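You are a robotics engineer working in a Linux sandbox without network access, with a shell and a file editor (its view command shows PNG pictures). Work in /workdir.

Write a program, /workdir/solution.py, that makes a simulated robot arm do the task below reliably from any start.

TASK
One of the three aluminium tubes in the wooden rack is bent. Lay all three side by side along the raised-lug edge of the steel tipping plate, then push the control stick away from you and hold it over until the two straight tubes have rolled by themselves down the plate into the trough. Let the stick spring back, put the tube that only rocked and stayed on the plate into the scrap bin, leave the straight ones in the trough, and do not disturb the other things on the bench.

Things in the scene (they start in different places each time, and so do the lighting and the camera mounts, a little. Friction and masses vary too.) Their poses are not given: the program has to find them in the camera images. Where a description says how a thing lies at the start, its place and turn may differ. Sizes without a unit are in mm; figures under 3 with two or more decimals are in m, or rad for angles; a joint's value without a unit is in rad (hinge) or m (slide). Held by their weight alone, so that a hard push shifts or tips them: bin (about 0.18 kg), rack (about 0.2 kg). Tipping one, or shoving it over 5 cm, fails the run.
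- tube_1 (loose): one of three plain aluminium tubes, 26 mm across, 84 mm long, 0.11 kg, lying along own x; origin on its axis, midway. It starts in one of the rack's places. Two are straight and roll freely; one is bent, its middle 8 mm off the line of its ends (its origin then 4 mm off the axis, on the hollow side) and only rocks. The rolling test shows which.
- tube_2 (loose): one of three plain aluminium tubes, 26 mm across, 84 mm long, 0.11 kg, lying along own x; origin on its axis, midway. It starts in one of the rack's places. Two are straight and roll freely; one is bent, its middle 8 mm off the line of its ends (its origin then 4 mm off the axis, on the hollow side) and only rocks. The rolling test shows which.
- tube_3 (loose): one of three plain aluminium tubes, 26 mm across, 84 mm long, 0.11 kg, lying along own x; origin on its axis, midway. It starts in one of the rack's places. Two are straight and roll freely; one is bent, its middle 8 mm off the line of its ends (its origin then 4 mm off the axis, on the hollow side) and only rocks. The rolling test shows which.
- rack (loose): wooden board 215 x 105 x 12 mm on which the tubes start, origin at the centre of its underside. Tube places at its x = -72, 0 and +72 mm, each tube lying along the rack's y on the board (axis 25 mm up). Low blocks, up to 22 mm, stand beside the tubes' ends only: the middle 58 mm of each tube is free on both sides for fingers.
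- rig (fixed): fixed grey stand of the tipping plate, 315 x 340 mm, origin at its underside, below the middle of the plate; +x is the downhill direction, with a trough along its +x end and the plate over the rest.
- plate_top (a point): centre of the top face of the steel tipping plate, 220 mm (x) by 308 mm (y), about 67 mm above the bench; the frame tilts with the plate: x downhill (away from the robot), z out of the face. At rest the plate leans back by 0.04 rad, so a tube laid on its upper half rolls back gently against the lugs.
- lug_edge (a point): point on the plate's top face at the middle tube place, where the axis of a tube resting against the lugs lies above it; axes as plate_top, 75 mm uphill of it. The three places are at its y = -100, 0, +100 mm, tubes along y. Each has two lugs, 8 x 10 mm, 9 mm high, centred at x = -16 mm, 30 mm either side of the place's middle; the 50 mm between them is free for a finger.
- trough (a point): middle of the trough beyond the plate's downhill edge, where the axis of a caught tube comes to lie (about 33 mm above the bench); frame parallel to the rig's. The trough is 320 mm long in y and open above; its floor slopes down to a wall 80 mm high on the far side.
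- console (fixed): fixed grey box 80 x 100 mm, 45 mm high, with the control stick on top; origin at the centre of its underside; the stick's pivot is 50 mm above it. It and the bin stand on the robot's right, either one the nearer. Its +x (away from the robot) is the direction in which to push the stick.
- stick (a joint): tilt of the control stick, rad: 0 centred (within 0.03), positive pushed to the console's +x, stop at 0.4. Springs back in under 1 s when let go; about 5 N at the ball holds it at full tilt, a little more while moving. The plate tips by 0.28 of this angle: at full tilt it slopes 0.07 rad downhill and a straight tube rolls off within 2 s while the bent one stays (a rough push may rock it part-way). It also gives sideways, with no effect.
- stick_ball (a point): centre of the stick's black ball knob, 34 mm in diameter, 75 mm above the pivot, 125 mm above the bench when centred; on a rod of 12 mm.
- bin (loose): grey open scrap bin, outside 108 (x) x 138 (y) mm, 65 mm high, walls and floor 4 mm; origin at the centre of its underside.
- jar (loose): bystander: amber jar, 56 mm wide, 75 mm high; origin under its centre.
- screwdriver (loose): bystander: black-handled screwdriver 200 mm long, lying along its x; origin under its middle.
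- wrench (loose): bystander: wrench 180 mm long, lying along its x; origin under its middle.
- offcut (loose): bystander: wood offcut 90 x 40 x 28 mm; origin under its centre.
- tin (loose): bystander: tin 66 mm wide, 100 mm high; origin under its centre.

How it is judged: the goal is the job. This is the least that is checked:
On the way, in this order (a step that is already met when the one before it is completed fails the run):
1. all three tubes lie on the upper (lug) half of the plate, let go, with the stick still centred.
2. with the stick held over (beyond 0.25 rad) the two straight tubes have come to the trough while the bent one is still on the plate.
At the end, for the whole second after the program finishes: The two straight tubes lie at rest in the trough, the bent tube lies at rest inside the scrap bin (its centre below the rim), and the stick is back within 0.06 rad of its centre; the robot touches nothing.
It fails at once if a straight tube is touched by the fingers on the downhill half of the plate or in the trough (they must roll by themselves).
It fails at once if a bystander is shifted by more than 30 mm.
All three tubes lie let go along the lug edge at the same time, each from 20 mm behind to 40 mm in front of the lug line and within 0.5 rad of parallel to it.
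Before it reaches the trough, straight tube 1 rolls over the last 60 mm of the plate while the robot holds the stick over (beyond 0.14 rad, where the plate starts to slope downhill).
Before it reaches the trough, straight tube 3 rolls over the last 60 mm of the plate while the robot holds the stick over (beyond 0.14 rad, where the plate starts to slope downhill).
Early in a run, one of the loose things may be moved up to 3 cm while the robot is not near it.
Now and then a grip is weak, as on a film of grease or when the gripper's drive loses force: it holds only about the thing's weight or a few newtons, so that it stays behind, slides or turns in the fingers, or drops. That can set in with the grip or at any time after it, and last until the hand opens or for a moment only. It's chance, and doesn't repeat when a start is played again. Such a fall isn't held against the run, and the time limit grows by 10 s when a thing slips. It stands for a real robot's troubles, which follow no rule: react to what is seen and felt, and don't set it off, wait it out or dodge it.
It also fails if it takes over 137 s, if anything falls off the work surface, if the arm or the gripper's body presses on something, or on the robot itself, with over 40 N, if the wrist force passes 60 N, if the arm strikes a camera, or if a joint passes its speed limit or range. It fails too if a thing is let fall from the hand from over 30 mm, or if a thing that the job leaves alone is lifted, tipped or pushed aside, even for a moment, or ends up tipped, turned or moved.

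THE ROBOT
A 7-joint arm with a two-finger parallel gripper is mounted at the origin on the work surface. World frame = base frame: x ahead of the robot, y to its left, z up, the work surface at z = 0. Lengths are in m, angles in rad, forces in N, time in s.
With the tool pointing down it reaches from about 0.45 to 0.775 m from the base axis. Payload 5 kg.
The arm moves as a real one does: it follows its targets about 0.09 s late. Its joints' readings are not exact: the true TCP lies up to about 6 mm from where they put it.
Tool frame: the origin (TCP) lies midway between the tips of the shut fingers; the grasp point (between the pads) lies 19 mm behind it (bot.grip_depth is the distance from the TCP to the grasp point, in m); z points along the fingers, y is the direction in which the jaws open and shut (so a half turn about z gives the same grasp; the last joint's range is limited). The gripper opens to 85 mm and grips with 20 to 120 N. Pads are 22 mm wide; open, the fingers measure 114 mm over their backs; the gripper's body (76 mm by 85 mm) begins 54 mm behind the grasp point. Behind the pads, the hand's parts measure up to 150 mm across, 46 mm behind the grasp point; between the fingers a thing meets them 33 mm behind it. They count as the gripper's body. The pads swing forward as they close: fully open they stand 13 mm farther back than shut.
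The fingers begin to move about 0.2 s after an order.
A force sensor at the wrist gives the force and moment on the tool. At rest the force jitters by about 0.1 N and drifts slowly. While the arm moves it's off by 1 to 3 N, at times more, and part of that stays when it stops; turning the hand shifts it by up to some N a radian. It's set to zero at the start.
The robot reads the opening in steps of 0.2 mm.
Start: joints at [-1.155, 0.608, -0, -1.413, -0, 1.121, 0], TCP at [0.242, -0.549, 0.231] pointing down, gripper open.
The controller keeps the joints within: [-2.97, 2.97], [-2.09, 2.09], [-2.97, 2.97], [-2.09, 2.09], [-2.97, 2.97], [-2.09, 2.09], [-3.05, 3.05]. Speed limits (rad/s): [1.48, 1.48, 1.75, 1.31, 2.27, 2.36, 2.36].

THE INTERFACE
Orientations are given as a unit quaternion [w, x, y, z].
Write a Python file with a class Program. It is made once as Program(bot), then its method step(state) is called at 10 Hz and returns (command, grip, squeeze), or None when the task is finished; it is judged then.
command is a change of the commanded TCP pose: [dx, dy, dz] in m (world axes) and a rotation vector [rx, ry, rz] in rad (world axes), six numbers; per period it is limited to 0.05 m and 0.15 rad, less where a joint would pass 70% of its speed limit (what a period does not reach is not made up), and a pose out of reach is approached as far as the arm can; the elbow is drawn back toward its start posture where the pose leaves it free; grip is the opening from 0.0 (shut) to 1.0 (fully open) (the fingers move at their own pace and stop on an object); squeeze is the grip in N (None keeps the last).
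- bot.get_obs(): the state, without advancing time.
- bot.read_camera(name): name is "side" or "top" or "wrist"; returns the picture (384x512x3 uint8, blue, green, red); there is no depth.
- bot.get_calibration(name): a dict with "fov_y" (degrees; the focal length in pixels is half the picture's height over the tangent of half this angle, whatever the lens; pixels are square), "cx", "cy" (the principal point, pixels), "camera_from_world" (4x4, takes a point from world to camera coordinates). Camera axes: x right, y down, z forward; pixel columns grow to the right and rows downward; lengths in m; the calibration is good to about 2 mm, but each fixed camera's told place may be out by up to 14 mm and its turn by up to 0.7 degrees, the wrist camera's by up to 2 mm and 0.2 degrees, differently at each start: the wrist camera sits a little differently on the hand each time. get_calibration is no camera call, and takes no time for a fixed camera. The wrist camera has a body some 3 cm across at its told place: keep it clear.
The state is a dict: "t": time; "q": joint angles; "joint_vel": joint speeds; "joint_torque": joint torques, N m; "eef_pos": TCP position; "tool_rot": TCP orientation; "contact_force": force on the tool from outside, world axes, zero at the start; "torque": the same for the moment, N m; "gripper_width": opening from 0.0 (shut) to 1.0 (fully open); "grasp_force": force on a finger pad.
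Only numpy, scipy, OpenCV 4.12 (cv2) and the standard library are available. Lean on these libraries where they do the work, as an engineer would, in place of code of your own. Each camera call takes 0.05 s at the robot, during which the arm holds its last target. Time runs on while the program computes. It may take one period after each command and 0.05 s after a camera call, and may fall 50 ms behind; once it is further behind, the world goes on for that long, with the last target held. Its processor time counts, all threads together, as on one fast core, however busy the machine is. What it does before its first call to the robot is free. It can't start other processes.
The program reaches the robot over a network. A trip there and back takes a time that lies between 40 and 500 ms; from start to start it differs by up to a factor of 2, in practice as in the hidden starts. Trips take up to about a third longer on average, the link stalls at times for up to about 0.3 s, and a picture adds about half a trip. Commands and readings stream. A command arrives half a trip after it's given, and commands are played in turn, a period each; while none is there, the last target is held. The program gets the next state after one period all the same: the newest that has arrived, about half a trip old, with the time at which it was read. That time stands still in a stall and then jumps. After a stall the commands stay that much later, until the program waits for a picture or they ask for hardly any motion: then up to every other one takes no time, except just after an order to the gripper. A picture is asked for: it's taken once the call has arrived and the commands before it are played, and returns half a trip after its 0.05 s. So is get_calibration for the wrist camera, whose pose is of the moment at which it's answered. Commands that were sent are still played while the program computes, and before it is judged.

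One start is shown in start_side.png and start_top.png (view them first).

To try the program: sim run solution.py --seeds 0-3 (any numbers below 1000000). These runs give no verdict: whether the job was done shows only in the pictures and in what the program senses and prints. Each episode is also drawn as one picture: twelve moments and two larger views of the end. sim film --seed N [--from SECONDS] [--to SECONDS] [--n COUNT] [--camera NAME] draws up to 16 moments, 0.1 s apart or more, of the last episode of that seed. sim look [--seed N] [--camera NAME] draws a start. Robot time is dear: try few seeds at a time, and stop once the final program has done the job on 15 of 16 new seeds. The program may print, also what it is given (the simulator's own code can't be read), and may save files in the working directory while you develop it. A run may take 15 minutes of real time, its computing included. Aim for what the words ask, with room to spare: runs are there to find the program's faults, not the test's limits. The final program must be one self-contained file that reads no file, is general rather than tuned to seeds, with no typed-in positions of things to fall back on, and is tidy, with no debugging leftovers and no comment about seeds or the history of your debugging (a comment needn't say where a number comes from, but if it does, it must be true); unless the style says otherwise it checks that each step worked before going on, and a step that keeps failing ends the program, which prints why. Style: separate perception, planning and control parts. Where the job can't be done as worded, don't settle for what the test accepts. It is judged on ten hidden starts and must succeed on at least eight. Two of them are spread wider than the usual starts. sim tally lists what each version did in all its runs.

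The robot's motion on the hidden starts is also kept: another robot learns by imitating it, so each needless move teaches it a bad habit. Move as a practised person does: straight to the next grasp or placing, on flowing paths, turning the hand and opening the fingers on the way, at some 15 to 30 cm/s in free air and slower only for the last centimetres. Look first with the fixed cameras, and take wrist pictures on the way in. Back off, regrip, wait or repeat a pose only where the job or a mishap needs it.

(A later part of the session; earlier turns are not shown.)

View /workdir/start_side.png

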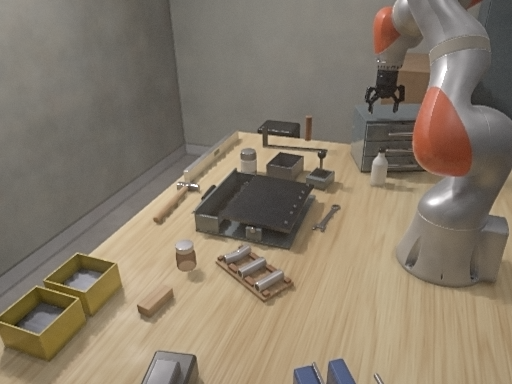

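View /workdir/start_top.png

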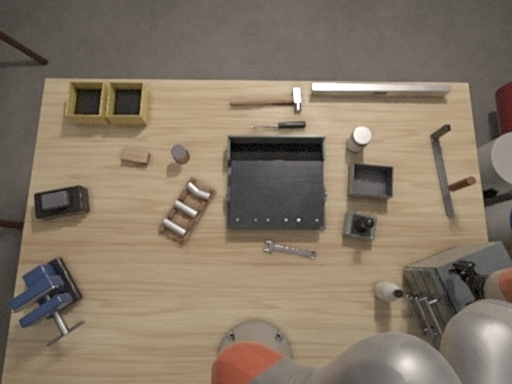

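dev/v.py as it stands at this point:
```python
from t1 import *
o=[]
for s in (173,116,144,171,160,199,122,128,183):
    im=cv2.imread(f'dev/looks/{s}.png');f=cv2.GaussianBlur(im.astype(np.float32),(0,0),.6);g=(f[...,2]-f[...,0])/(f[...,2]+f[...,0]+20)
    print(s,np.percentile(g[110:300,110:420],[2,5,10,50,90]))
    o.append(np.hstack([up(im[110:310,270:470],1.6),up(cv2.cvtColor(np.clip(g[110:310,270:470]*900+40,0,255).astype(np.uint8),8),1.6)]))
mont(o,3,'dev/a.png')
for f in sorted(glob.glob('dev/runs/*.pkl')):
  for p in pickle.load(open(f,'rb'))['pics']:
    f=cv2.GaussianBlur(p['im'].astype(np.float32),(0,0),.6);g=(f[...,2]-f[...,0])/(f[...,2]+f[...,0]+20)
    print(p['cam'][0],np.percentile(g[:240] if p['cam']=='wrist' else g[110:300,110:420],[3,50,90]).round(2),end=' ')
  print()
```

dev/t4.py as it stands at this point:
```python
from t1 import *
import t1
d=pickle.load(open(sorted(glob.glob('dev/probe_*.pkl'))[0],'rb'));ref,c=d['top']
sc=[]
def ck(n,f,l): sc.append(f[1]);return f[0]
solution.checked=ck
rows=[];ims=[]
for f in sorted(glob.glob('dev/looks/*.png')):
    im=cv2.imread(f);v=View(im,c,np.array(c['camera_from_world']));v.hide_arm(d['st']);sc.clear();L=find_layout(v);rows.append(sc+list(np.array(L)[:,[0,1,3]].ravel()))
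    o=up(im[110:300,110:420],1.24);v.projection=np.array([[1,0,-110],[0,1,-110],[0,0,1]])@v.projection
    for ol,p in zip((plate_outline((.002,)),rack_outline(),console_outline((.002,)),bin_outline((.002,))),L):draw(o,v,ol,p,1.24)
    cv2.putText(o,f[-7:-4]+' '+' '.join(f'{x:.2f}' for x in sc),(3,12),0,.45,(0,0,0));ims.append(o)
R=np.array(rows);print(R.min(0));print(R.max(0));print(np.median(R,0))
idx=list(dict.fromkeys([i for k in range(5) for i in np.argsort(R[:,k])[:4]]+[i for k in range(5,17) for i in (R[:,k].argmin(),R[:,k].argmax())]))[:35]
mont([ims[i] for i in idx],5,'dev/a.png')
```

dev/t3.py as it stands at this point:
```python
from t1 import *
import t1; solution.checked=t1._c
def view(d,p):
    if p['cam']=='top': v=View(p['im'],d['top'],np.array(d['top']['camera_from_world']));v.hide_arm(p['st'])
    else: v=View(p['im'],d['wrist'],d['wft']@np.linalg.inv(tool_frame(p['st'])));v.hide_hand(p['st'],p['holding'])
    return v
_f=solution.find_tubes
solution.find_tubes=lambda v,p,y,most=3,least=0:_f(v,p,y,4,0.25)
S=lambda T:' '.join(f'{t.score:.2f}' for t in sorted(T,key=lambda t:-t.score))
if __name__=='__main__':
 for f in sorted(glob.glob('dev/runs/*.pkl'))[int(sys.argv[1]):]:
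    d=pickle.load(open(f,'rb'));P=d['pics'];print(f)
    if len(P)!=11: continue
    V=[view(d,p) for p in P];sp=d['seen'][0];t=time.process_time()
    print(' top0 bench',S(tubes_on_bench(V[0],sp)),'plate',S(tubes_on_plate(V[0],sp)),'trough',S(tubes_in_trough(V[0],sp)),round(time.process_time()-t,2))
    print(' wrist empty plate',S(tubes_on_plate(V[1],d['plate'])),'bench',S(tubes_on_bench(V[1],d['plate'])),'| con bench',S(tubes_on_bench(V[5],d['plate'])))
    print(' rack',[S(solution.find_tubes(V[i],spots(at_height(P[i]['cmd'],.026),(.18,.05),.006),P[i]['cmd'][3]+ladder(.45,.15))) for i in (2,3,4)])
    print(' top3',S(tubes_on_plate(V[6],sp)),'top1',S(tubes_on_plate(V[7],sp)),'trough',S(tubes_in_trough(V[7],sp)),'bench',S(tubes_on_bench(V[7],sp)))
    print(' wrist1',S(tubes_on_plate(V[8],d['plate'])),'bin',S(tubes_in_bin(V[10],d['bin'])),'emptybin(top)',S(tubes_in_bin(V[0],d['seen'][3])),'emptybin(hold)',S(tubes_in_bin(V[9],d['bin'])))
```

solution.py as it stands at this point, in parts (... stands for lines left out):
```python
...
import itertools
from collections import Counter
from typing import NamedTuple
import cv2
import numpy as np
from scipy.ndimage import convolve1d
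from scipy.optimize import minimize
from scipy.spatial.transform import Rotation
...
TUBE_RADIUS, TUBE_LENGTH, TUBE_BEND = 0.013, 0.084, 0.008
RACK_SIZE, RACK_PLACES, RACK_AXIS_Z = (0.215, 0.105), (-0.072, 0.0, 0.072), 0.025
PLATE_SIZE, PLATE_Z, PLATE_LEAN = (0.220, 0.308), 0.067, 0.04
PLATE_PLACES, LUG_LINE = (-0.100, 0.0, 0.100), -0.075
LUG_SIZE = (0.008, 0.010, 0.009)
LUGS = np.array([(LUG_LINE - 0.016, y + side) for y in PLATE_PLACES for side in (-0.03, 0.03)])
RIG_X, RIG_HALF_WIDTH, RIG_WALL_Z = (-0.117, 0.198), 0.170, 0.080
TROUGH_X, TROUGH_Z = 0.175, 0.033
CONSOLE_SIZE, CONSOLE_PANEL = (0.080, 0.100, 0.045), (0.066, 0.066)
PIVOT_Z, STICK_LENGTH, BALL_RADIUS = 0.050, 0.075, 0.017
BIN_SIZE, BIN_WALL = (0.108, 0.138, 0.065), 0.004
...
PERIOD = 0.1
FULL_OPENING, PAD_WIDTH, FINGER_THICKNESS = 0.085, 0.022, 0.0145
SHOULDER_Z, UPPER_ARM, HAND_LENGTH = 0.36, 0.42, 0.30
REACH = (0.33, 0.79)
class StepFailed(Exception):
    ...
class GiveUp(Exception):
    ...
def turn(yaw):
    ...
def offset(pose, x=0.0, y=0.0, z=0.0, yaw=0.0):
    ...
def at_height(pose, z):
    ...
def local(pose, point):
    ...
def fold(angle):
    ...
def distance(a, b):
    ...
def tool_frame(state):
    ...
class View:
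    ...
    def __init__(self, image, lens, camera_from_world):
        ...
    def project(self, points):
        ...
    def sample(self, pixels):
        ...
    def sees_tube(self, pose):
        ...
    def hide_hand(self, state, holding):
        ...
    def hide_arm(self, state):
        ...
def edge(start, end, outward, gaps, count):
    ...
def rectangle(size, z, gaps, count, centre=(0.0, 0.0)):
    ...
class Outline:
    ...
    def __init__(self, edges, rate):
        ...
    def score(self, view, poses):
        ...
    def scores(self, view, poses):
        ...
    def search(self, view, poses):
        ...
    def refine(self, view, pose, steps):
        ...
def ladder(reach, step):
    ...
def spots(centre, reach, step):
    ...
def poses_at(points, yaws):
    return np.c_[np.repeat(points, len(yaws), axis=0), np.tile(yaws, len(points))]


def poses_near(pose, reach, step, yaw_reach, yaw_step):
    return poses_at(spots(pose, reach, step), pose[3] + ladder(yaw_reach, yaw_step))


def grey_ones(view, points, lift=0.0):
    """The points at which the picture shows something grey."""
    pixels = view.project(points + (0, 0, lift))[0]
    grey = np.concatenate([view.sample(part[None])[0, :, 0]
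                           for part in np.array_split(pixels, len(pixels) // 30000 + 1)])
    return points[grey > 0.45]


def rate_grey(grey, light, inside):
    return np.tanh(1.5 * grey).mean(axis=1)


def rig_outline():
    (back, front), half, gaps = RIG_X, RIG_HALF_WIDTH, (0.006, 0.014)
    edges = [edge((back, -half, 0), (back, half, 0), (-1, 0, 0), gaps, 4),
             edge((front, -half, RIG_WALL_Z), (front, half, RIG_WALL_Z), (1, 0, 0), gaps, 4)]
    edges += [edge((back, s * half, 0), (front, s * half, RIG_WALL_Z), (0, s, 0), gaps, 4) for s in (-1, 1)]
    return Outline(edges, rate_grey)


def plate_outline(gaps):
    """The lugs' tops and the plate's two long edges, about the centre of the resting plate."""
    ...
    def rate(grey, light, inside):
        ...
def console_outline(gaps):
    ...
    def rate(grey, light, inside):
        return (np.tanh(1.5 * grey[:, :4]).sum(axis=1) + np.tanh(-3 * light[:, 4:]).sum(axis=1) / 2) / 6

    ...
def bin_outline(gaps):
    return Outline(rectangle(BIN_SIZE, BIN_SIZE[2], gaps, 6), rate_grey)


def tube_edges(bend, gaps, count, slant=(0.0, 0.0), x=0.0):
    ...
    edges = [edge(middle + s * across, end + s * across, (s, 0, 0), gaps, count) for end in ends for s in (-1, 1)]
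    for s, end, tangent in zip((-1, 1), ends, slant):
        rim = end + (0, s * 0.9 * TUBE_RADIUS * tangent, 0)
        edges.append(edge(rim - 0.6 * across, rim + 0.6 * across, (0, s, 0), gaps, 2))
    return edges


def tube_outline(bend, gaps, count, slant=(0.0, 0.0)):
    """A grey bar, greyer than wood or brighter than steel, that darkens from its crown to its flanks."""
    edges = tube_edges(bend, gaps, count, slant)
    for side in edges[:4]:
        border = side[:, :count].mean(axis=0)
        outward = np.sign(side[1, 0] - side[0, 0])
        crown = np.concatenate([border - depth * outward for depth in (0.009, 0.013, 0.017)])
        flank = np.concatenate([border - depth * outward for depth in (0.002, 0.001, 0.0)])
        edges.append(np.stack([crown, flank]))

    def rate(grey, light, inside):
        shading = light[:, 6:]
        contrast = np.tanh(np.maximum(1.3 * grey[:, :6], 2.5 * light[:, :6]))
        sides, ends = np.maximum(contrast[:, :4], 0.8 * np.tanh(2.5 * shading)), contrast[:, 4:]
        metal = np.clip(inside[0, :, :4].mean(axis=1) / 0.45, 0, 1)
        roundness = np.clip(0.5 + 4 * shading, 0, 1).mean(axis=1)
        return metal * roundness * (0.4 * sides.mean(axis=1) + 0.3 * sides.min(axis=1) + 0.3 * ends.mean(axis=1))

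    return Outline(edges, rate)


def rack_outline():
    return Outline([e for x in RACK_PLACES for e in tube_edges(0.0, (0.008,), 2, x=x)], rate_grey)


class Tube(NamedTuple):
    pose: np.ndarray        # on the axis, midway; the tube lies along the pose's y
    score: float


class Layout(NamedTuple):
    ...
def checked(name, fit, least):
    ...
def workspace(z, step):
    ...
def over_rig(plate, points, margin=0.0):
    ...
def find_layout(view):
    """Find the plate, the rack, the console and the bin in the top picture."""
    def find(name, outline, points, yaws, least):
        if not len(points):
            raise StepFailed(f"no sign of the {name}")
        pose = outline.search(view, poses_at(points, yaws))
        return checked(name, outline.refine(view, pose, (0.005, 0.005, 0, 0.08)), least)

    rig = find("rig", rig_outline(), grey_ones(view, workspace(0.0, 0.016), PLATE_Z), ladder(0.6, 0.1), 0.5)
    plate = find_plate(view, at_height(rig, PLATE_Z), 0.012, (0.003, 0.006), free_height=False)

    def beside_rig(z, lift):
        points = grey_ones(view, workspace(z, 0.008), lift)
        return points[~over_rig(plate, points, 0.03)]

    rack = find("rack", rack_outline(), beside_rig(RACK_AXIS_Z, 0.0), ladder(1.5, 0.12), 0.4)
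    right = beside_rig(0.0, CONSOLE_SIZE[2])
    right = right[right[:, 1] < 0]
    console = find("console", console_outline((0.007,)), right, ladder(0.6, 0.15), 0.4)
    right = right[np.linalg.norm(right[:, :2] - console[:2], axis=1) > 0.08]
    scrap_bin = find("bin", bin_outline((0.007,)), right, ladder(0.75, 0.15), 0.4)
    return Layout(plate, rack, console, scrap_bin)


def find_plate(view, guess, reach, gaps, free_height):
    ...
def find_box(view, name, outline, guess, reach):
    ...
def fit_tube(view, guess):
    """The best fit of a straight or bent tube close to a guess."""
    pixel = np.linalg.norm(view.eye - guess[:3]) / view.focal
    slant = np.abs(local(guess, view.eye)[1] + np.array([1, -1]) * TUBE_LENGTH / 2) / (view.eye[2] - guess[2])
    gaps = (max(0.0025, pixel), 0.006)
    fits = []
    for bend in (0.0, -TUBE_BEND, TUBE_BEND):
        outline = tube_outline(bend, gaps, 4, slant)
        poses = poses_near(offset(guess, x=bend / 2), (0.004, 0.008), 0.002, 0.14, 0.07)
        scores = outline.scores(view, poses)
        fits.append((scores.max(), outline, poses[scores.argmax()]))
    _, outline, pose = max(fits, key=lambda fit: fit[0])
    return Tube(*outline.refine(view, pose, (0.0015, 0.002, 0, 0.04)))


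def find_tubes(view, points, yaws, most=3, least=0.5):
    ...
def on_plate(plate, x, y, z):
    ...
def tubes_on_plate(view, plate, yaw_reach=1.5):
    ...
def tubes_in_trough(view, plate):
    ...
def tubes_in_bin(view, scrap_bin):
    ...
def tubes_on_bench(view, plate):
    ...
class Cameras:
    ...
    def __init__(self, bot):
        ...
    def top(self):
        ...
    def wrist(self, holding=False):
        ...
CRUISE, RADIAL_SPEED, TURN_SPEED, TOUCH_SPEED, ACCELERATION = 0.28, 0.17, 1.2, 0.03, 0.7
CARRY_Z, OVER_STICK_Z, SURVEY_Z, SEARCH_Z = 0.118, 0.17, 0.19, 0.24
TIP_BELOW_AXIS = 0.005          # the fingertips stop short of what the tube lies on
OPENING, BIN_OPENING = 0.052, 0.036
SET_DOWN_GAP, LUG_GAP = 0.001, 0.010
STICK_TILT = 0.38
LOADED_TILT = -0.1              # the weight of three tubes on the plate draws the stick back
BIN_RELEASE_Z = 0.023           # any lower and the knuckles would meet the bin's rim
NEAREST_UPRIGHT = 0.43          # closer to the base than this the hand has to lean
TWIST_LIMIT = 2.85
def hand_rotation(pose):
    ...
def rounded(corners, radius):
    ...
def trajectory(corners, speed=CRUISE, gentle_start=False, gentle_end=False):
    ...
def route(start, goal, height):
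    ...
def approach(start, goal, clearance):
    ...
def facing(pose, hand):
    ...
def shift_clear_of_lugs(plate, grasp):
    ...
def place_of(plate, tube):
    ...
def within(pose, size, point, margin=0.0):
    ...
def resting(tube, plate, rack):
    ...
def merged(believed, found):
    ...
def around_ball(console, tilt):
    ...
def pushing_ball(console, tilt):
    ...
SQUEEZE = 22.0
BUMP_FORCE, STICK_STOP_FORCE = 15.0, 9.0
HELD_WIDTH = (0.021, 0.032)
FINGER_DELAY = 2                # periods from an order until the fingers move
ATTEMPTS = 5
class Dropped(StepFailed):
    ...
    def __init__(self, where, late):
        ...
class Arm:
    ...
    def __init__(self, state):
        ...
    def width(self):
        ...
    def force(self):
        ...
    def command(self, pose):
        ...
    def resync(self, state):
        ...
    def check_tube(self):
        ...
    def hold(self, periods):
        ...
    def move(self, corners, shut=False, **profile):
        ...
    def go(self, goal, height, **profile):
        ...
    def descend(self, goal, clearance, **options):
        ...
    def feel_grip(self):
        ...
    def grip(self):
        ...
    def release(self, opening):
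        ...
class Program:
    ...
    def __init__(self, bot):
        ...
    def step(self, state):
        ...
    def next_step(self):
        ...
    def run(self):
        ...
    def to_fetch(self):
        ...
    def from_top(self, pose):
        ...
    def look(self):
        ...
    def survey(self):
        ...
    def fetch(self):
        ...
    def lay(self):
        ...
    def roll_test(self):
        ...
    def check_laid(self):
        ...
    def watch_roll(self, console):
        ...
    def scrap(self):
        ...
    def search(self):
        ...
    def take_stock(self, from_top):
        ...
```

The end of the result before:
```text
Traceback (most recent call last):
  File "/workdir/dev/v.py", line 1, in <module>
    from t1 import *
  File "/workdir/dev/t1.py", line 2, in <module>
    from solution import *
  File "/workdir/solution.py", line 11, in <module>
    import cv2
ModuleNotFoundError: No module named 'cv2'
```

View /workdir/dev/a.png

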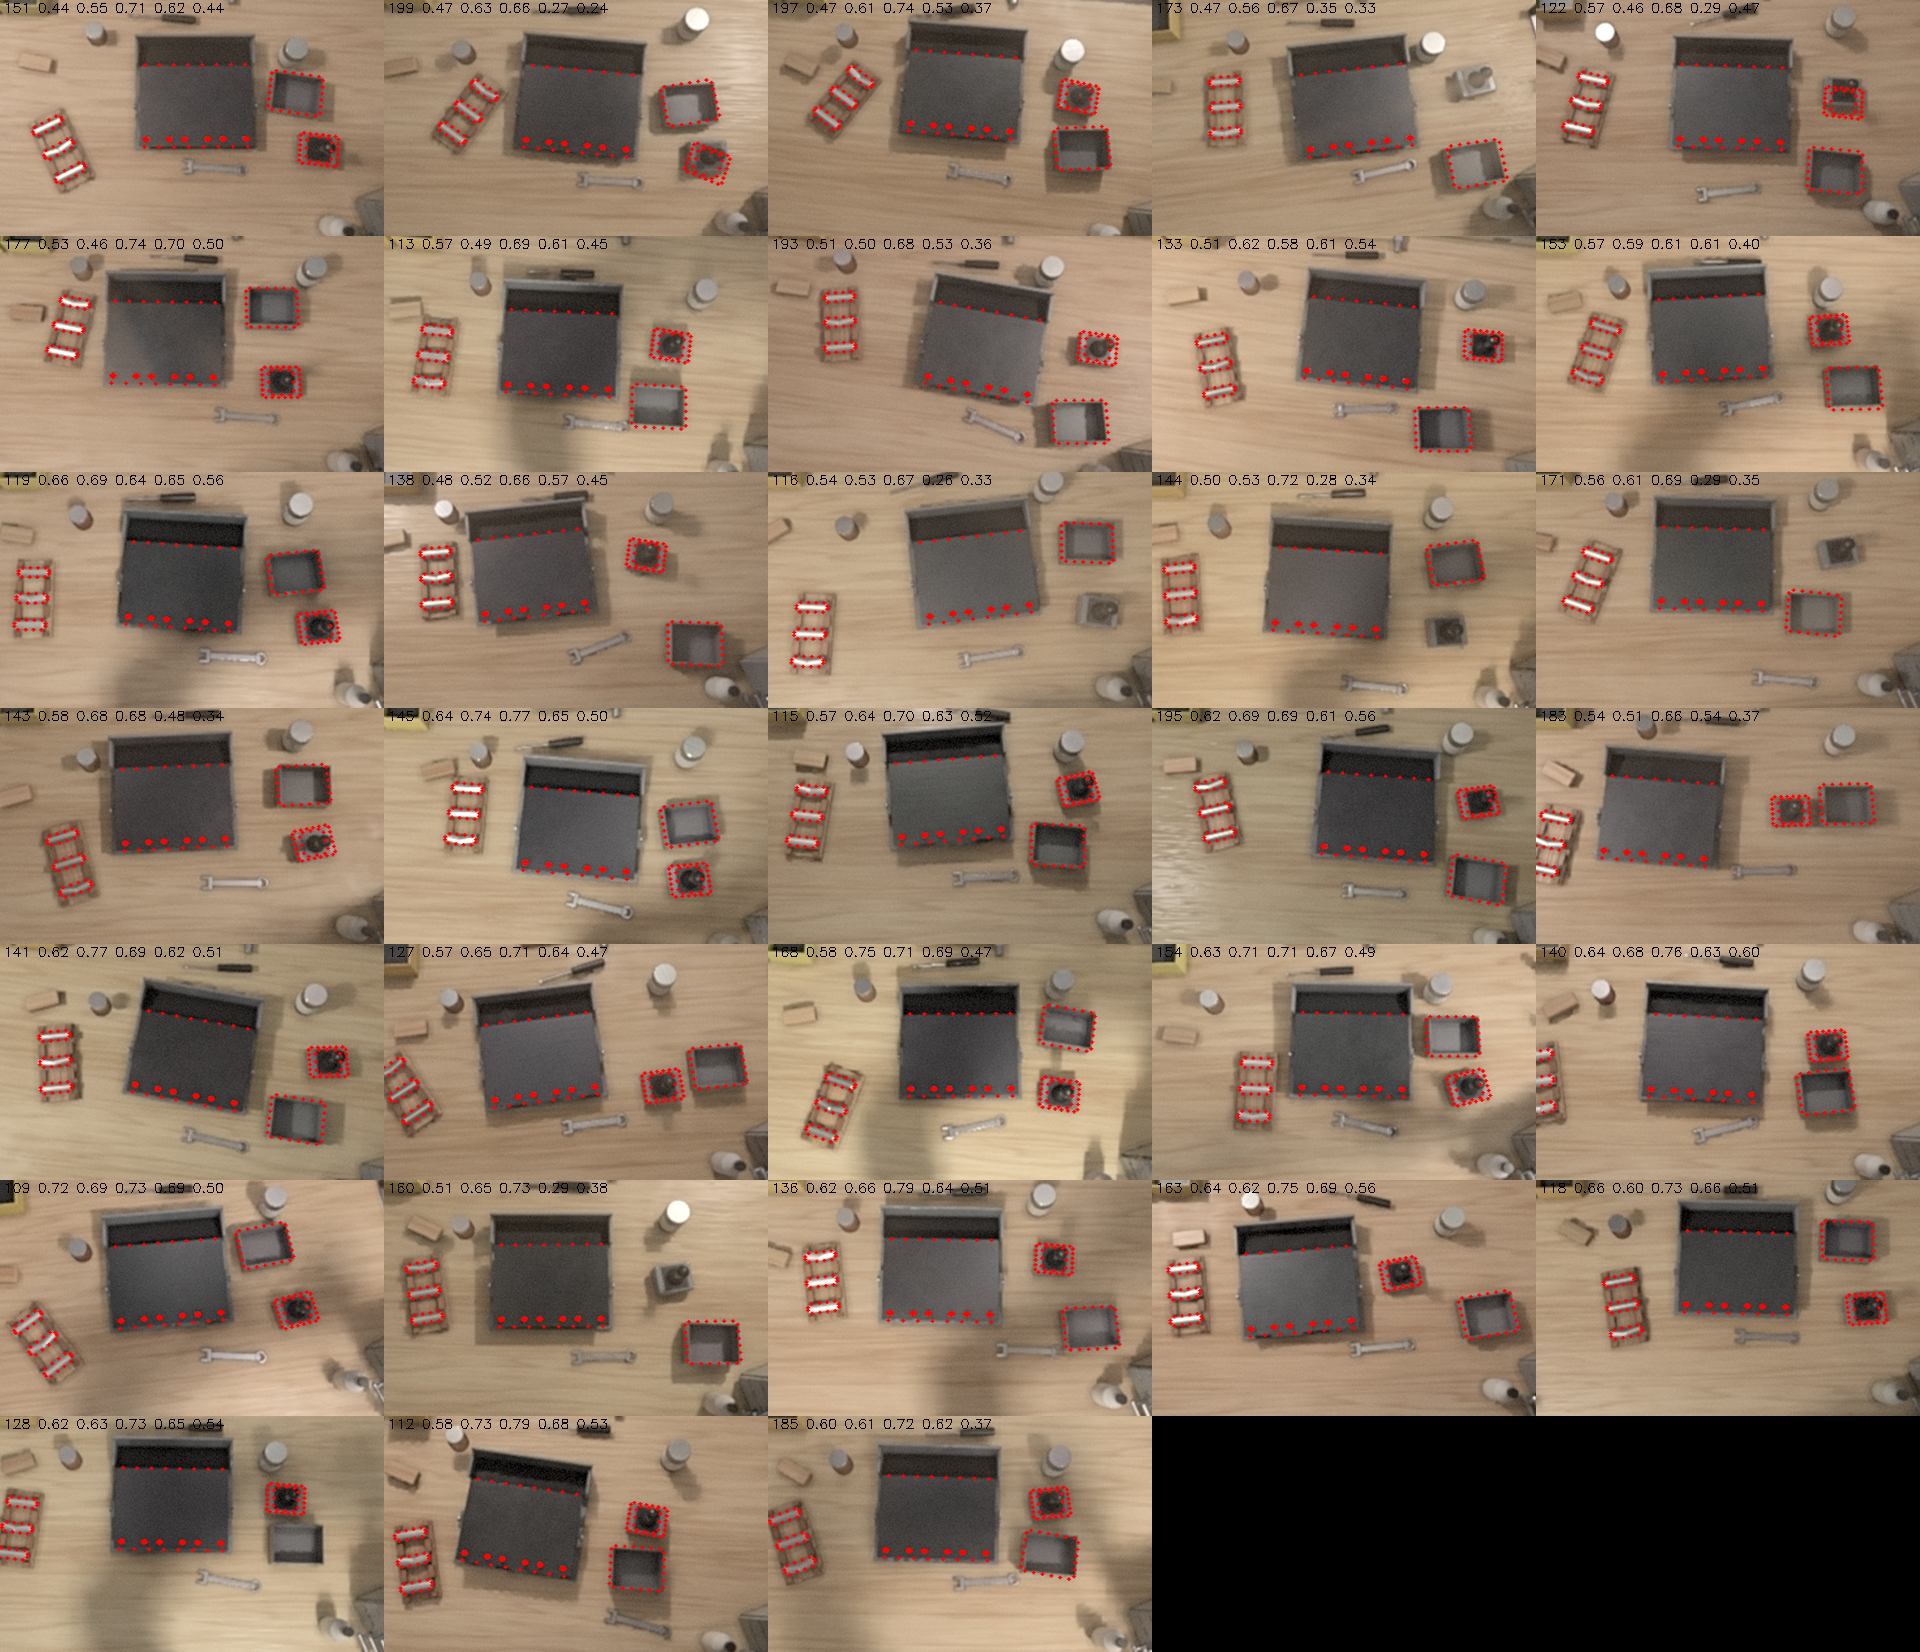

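```bash
cd /workdir; python3 dev/v.py
```

View /workdir/dev/a.png

```text
173 [0.0347 0.0414 0.0577 0.1575 0.1789]
116 [0.0337 0.038  0.0497 0.1554 0.1721]
144 [0.0524 0.057  0.068  0.1744 0.1925]
171 [0.0353 0.0405 0.0535 0.1676 0.1859]
160 [0.0431 0.049  0.0611 0.1639 0.1855]
199 [0.0389 0.044  0.0543 0.1584 0.1812]
122 [0.0216 0.0276 0.0409 0.163  0.1844]
128 [0.0108 0.0133 0.0196 0.1467 0.1672]
183 [0.0215 0.025  0.0412 0.1642 0.1829]
t [0.01 0.16 0.18] w [-0.02 -0.02  0.17] w [0.   0.16 0.2 ] w [0.02 0.17 0.19] w [0.13 0.17 0.19] w [-0.    0.15  0.18] t [0.01 0.15 0.18] t [0.01 0.15 0.18] w [-0.02 -0.02  0.17] w [-0.01  0.14  0.16] w [-0.01  0.14  0.15] 
t [0.02 0.17 0.18] w [-0.02 -0.02  0.16] w [0.01 0.16 0.2 ] w [0.02 0.16 0.2 ] w [0.13 0.16 0.19] w [-0.03  0.13  0.16] t [0.02 0.16 0.2 ] t [0.02 0.16 0.2 ] w [-0.02  0.14  0.16] w [-0.01  0.13  0.15] w [-0.01  0.12  0.14] 
t [0.   0.16 0.18] w [-0.04 -0.03  0.14] w [0.01 0.15 0.19] w [0.03 0.16 0.2 ] w [0.13 0.16 0.2 ] w [-0.01  0.14  0.16] t [0.   0.15 0.18] t [0.   0.15 0.18] w [-0.04  0.12  0.15] w [-0.01  0.13  0.16] w [-0.02  0.13  0.16] 
t [0.   0.16 0.18] w [-0.04 -0.03  0.16] w [0.   0.16 0.2 ] w [0.02 0.16 0.2 ] w [0.   0.16 0.21] w [-0.01  0.15  0.17] t [0.   0.16 0.19] t [0.   0.16 0.19] w [-0.04  0.13  0.17] w [-0.01  0.13  0.16] w [-0.01  0.13  0.15] 
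t [0.01 0.15 0.17] w [-0.02 -0.01  0.15] w [0.   0.16 0.19] w [0.02 0.16 0.19] w [0.13 0.16 0.18] w [-0.    0.16  0.17] t [0.01 0.14 0.18] t [0.01 0.14 0.18] w [-0.02 -0.01  0.15] w [-0.01  0.14  0.17] w [-0.01  0.14  0.17] 
t [0.03 0.17 0.19] w [-0.01 -0.01  0.16] w [0.01 0.17 0.2 ] w [0.02 0.17 0.2 ] w [0.14 0.17 0.22] w [-0.01  0.15  0.17] t [0.04 0.17 0.19] t [0.04 0.17 0.19] w [-0.01 -0.01  0.17] w [-0.01  0.14  0.17] w [-0.02  0.14  0.16]
```

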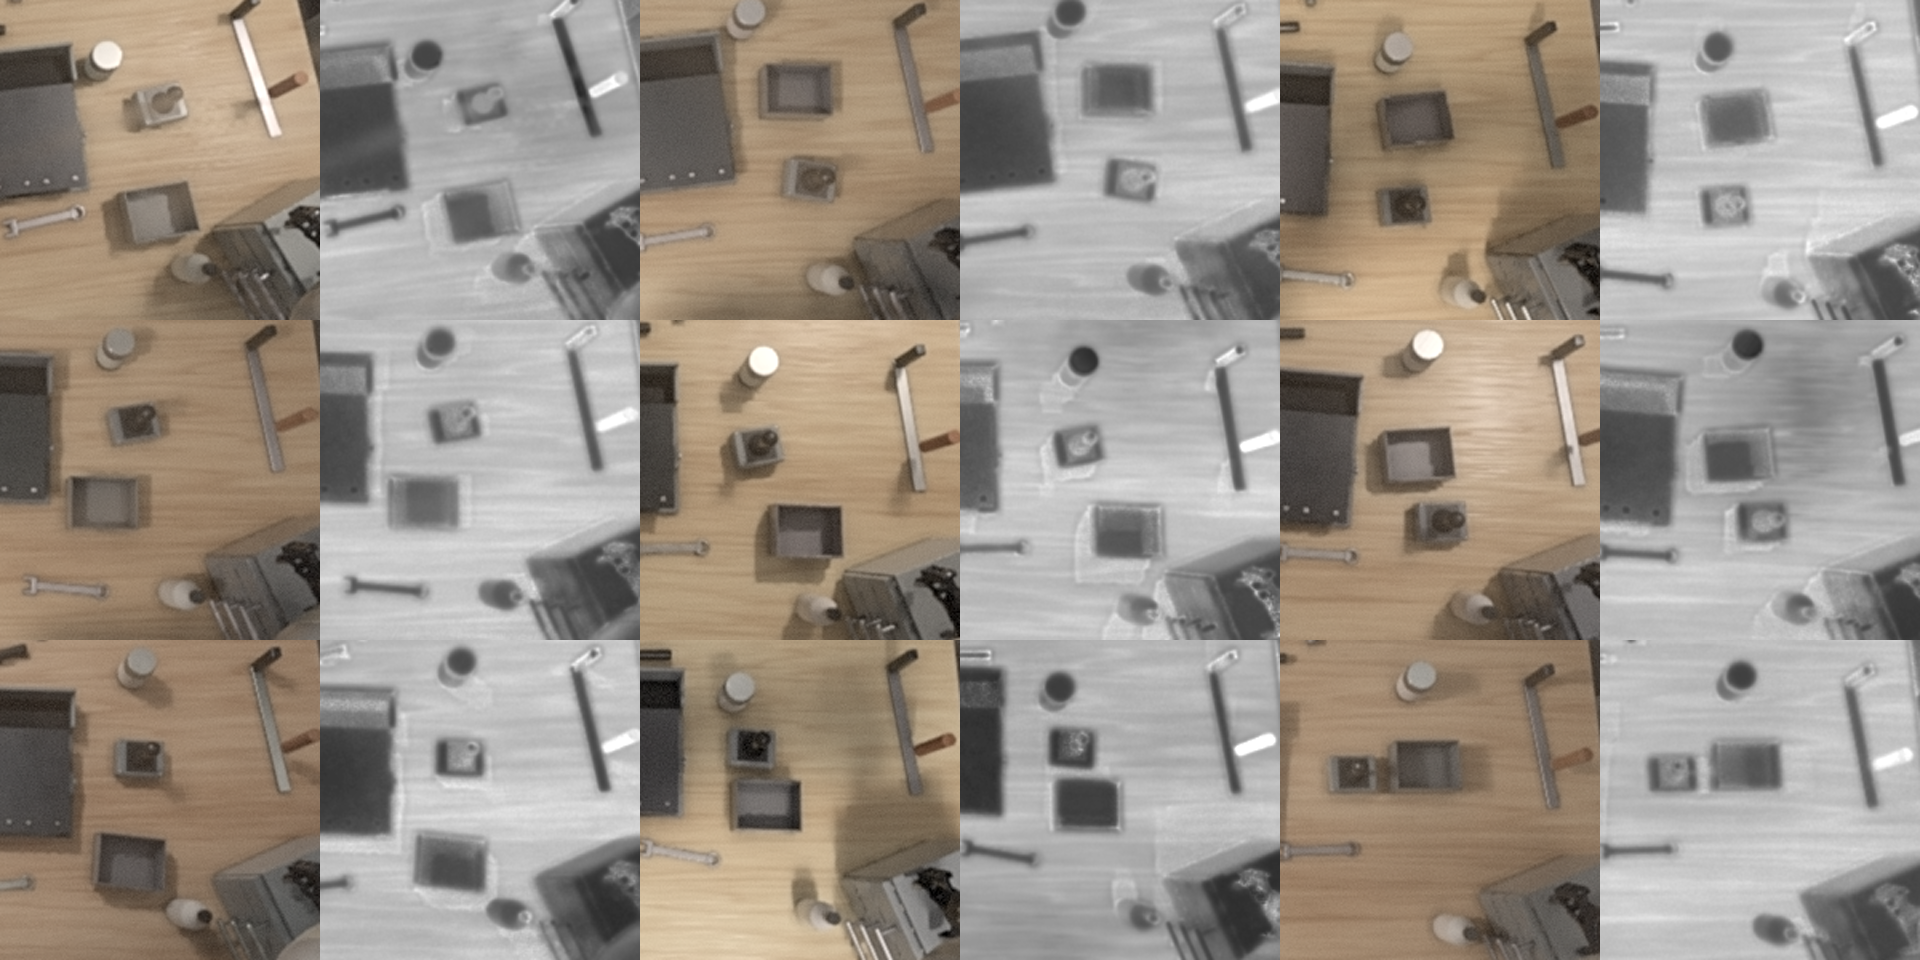

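```bash
cd /workdir; python3 - <<'E'
s=open('solution.py').read()
def rep(a,b):
    global s
    assert a in s,a
    s=s.replace(a,b)
rep('''def rate_grey(grey, light, inside):
    return np.tanh(1.5 * grey).mean(axis=1)
''','''def rate_grey(grey, light, inside):
    return np.tanh(1.5 * grey).mean(axis=1)


def rate_box(grey, light, inside):
    """Greyer and darker than the bench, on all four sides."""
    contrast = np.tanh(1.5 * grey[:, :4] - 0.8 * light[:, :4])
    return 0.7 * contrast.mean(axis=1) + 0.3 * contrast.min(axis=1)
''')
rep("gaps, 4) for s in (-1, 1)]\n    return Outline(edges, rate_grey)","gaps, 4) for s in (-1, 1)]\n    return Outline(edges, rate_box)")
rep("return (np.tanh(1.5 * grey[:, :4]).sum(axis=1) + np.tanh(-3 * light[:, 4:]).sum(axis=1) / 2) / 6","return 0.65 * rate_box(grey, light, inside) + 0.35 * np.tanh(-3 * light[:, 4:]).mean(axis=1)")
rep("gaps, 6), rate_grey)","gaps, 6), rate_box)")
a=s.index("def grey_ones");b=s.index("def rate_grey")
s=s[:a]+'''def features_at(view, points):
    pixels = view.project(points)[0]
    return np.concatenate([view.sample(part[None])[0] for part in np.array_split(pixels, len(pixels) // 30000 + 1)])


def grey_ones(view, points):
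    """The points at which the picture shows something grey."""
    return points[features_at(view, points)[:, 0] > 0.4]


def unlike_bench(view, points, height):
    """The points above which the picture is greyer or darker than at most of them."""
    grey, light, seen = features_at(view, points + (0, 0, height)).T
    tone = np.where(seen > 0.99, grey - light, -np.inf)
    return points[tone > np.median(tone) + 0.2]


'''+s[b:]
a=s.index('    rig = find("rig"');b=s.index("    return Layout(plate")
s=s[:a]+'''    rig = find("rig", rig_outline(), unlike_bench(view, workspace(0.0, 0.016), PLATE_Z), ladder(0.6, 0.1), 0.4)
    plate = find_plate(view, at_height(rig, PLATE_Z), 0.012, (0.003, 0.006), free_height=False)
    bench = workspace(0.0, 0.008)
    bench = bench[~over_rig(plate, bench, 0.03)]
    rack = find("rack", rack_outline(), grey_ones(view, bench + (0, 0, RACK_AXIS_Z)), ladder(1.5, 0.12), 0.35)
    right = unlike_bench(view, bench[bench[:, 1] < 0], CONSOLE_SIZE[2])
    console = find("console", console_outline((0.007,)), right, ladder(0.6, 0.15), 0.25)
    right = right[np.linalg.norm(right[:, :2] - console[:2], axis=1) > 0.08]
    scrap_bin = find("bin", bin_outline((0.008,)), right, ladder(0.75, 0.15), 0.25)
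'''+s[b:]
rep('''def tube_outline(bend, gaps, count, slant=(0.0, 0.0)):
    """A grey bar, greyer than wood or brighter than steel, that darkens from its crown to its flanks."""''','''def tube_outline(bend, gaps, count, slant=(0.0, 0.0), strict=False):
    """A grey bar, greyer than wood or brighter than steel, that darkens from its crown to its flanks.
    With `strict` it is rated by its faintest edge, which tells it from other metal things."""''')
rep('''        return metal * roundness * (0.4''','''        if strict:
            return metal * roundness * contrast.min(axis=1)
        return metal * roundness * (0.4''')
rep('''    score: float
''','''    score: float
    faintest_edge: float
''')
rep("fits.append((scores.max(), outline, poses[scores.argmax()]))","fits.append((scores.max(), bend, poses[scores.argmax()]))")
rep('''        outline = tube_outline(bend, gaps, 4, slant)
''','')
rep("scores = outline.scores(view, poses)\n        fits","scores = tube_outline(bend, gaps, 4, slant).scores(view, poses)\n        fits")
rep('''    _, outline, pose = max(fits, key=lambda fit: fit[0])
    return Tube(*outline.refine(view, pose, (0.0015, 0.002, 0, 0.04)))''','''    _, bend, pose = max(fits, key=lambda fit: fit[0])
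    pose, score = tube_outline(bend, gaps, 4, slant).refine(view, pose, (0.0015, 0.002, 0, 0.04))
    return Tube(pose, score, tube_outline(bend, gaps, 4, slant, strict=True).score(view, pose[None])[0])''')
open('solution.py','w').write(s)
E
sed -i "s/S=lambda T:' '.join(f'{t.score:.2f}'/S=lambda T:' '.join(f'{t.score:.2f}\/{t.faintest_edge:.2f}'/" dev/t3.py
OMP_NUM_THREADS=1 python3 dev/t4.py; OMP_NUM_THREADS=1 python3 dev/t3.py 0 | grep -v "^ rack"
```

View /workdir/dev/a.png

```text
[ 0.5812  0.4611  0.5807  0.3361  0.4258  0.4843 -0.1315 -0.214   0.3975  0.1943 -0.6732  0.3446 -0.6906 -0.2656  0.3015 -0.4674 -0.2235]
[ 0.8167  0.7717  0.8153  0.7657  0.7405  0.5741  0.1381  0.1011  0.609   0.4686  0.6322  0.605  -0.2029  0.4365  0.6533 -0.2042  0.2426]
[ 0.7115  0.6424  0.7272  0.6659  0.6472  0.5253 -0.0293 -0.034   0.5013  0.3422  0.0356  0.4973 -0.3404 -0.019   0.4695 -0.3507 -0.0351]
dev/runs/1799220833676167162.pkl
 top0 bench 0.75/0.37 0.74/0.55 0.69/0.42 0.64/0.36 plate 0.30/0.01 0.29/0.01 trough 0.28/0.08 0.22
 wrist empty plate 0.26/-0.02 bench 0.36/0.02 0.35/-0.01 0.31/-0.01 | con bench 0.50/0.17 0.37/0.00 0.30/-0.02 0.25/-0.00
 top3 0.93/0.88 0.92/0.88 0.91/0.87 0.44/0.16 top1 0.93/0.91 0.36/0.14 0.33/-0.01 0.29/0.02 trough 0.90/0.85 0.90/0.85 bench 0.90/0.86 0.90/0.86 0.64/0.40 0.45/0.27
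 wrist1 0.86/0.68 0.34/-0.01 0.30/-0.03 bin 0.66/0.00 0.31/0.01 0.28/-0.06 0.28/0.02 emptybin(top)  emptybin(hold) 
dev/runs/1799220837114324711.pkl
 top0 bench 0.65/0.08 0.52/0.31 0.50/0.21 0.46/0.30 plate 0.28/-0.02 trough 0.31/0.04 0.30/0.00 0.27/0.11 0.27/0.13 0.26
 wrist empty plate 0.26/-0.04 bench 0.37/-0.00 0.35/-0.04 | con bench 0.65/0.22 0.50/0.09 0.43/0.04 0.34/-0.14
 top3 0.95/0.92 0.94/0.88 0.93/0.90 0.33/0.11 top1 0.94/0.84 0.66/-0.11 0.35/0.02 0.30/0.09 trough 0.95/0.92 0.91/0.86 0.28/0.07 bench 0.95/0.93 0.91/0.86 0.65/0.10 0.49/0.02
 wrist1 0.88/0.84 0.38/-0.05 0.26/0.16 bin 0.79/-0.02 0.33/-0.01 0.32/0.11 emptybin(top)  emptybin(hold) 
dev/runs/1799220837223827560.pkl
 top0 bench 0.69/0.47 0.69/0.44 0.67/0.43 0.43/-0.05 plate  trough 0.25/0.12 0.27
 wrist empty plate  bench 0.44/-0.00 0.38/-0.02 | con bench 0.39/0.15 0.34/0.00 0.31/0.01 0.29/0.02
 top3 0.88/0.83 0.84/0.48 0.84/0.11 0.35/0.02 top1 0.93/0.91 0.37/0.04 0.29/0.00 0.28/0.01 trough 0.90/0.85 0.89/0.84 bench 0.91/0.86 0.84/0.31 0.54/0.05 0.48/-0.02
 wrist1 0.83/0.73 0.39/-0.05 0.28/-0.02 bin 0.51/0.01 0.33/-0.00 0.30/0.03 0.29/0.07 emptybin(top)  emptybin(hold) 
dev/runs/1799220838233475492.pkl
 top0 bench 0.66/0.04 0.63/0.34 0.63/0.37 0.61/0.42 plate 0.44/0.07 0.43/-0.04 0.38/-0.07 0.27/0.08 trough  0.21
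 wrist empty plate 0.29/-0.00 bench 0.36/-0.02 | con bench 0.47/0.42 0.45/0.00 0.30/0.09 0.29/0.04
 top3 0.93/0.89 0.91/0.87 0.85/0.47 0.42/0.11 top1 0.90/0.82 0.38/0.07 0.36/0.10 0.35/-0.00 trough 0.91/0.86 0.90/0.85 bench 0.91/0.87 0.90/0.85 0.67/0.01 0.55/0.02
 wrist1 0.85/0.48 0.33/0.07 0.33/0.10 0.33/-0.08 bin 0.68/0.00 0.32/0.08 0.31/-0.00 0.26/0.00 emptybin(top)  emptybin(hold) 
dev/runs/1799220870620396587.pkl
 top0 bench 0.74/0.46 0.71/0.38 0.71/0.31 0.69/0.43 plate 0.41/0.01 0.32/-0.00 0.31/0.01 trough  0.26
 wrist empty plate 0.38/-0.00 0.37/-0.13 bench 0.41/-0.01 0.40/-0.02 0.35/-0.03 0.26/0.00 | con bench 0.42/0.33 0.33/0.16 0.32/0.08 0.27/0.01
 top3 0.95/0.92 0.90/0.82 0.85/0.80 0.27/0.04 top1 0.94/0.92 0.33/0.02 0.32/0.03 trough 0.91/0.87 0.87/0.82 bench 0.92/0.87 0.88/0.82 0.69/0.13 0.68/0.32
 wrist1 0.86/0.22 0.38/-0.00 0.33/0.00 0.32/0.05 bin 0.67/0.00 0.42/0.04 0.30/-0.06 0.28/0.07 emptybin(top) 0.35/0.10 emptybin(hold) 
dev/runs/1799220872196567914.pkl
 top0 bench 0.63/0.29 0.61/0.27 0.60/0.39 0.58/0.04 plate 0.34/-0.01 0.32/-0.01 trough  0.21
 wrist empty plate 0.38/-0.00 0.35/-0.01 0.31/-0.00 bench 0.47/-0.01 0.45/-0.01 0.41/-0.01 | con bench 0.61/0.32 0.51/0.00 0.42/0.24 0.35/0.11
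 top3 0.92/0.89 0.91/0.86 0.88/0.81 0.29/-0.01 top1 0.91/0.87 0.36/-0.04 0.32/0.01 0.30/0.01 trough 0.92/0.89 0.90/0.85 bench 0.93/0.90 0.91/0.87 0.59/0.02 0.49/-0.15
 wrist1 0.91/0.68 0.47/-0.00 0.34/0.09 0.27/0.02 bin 0.77/0.00 0.40/-0.01 0.40/0.15 0.35/0.03 emptybin(top)  emptybin(hold)
```

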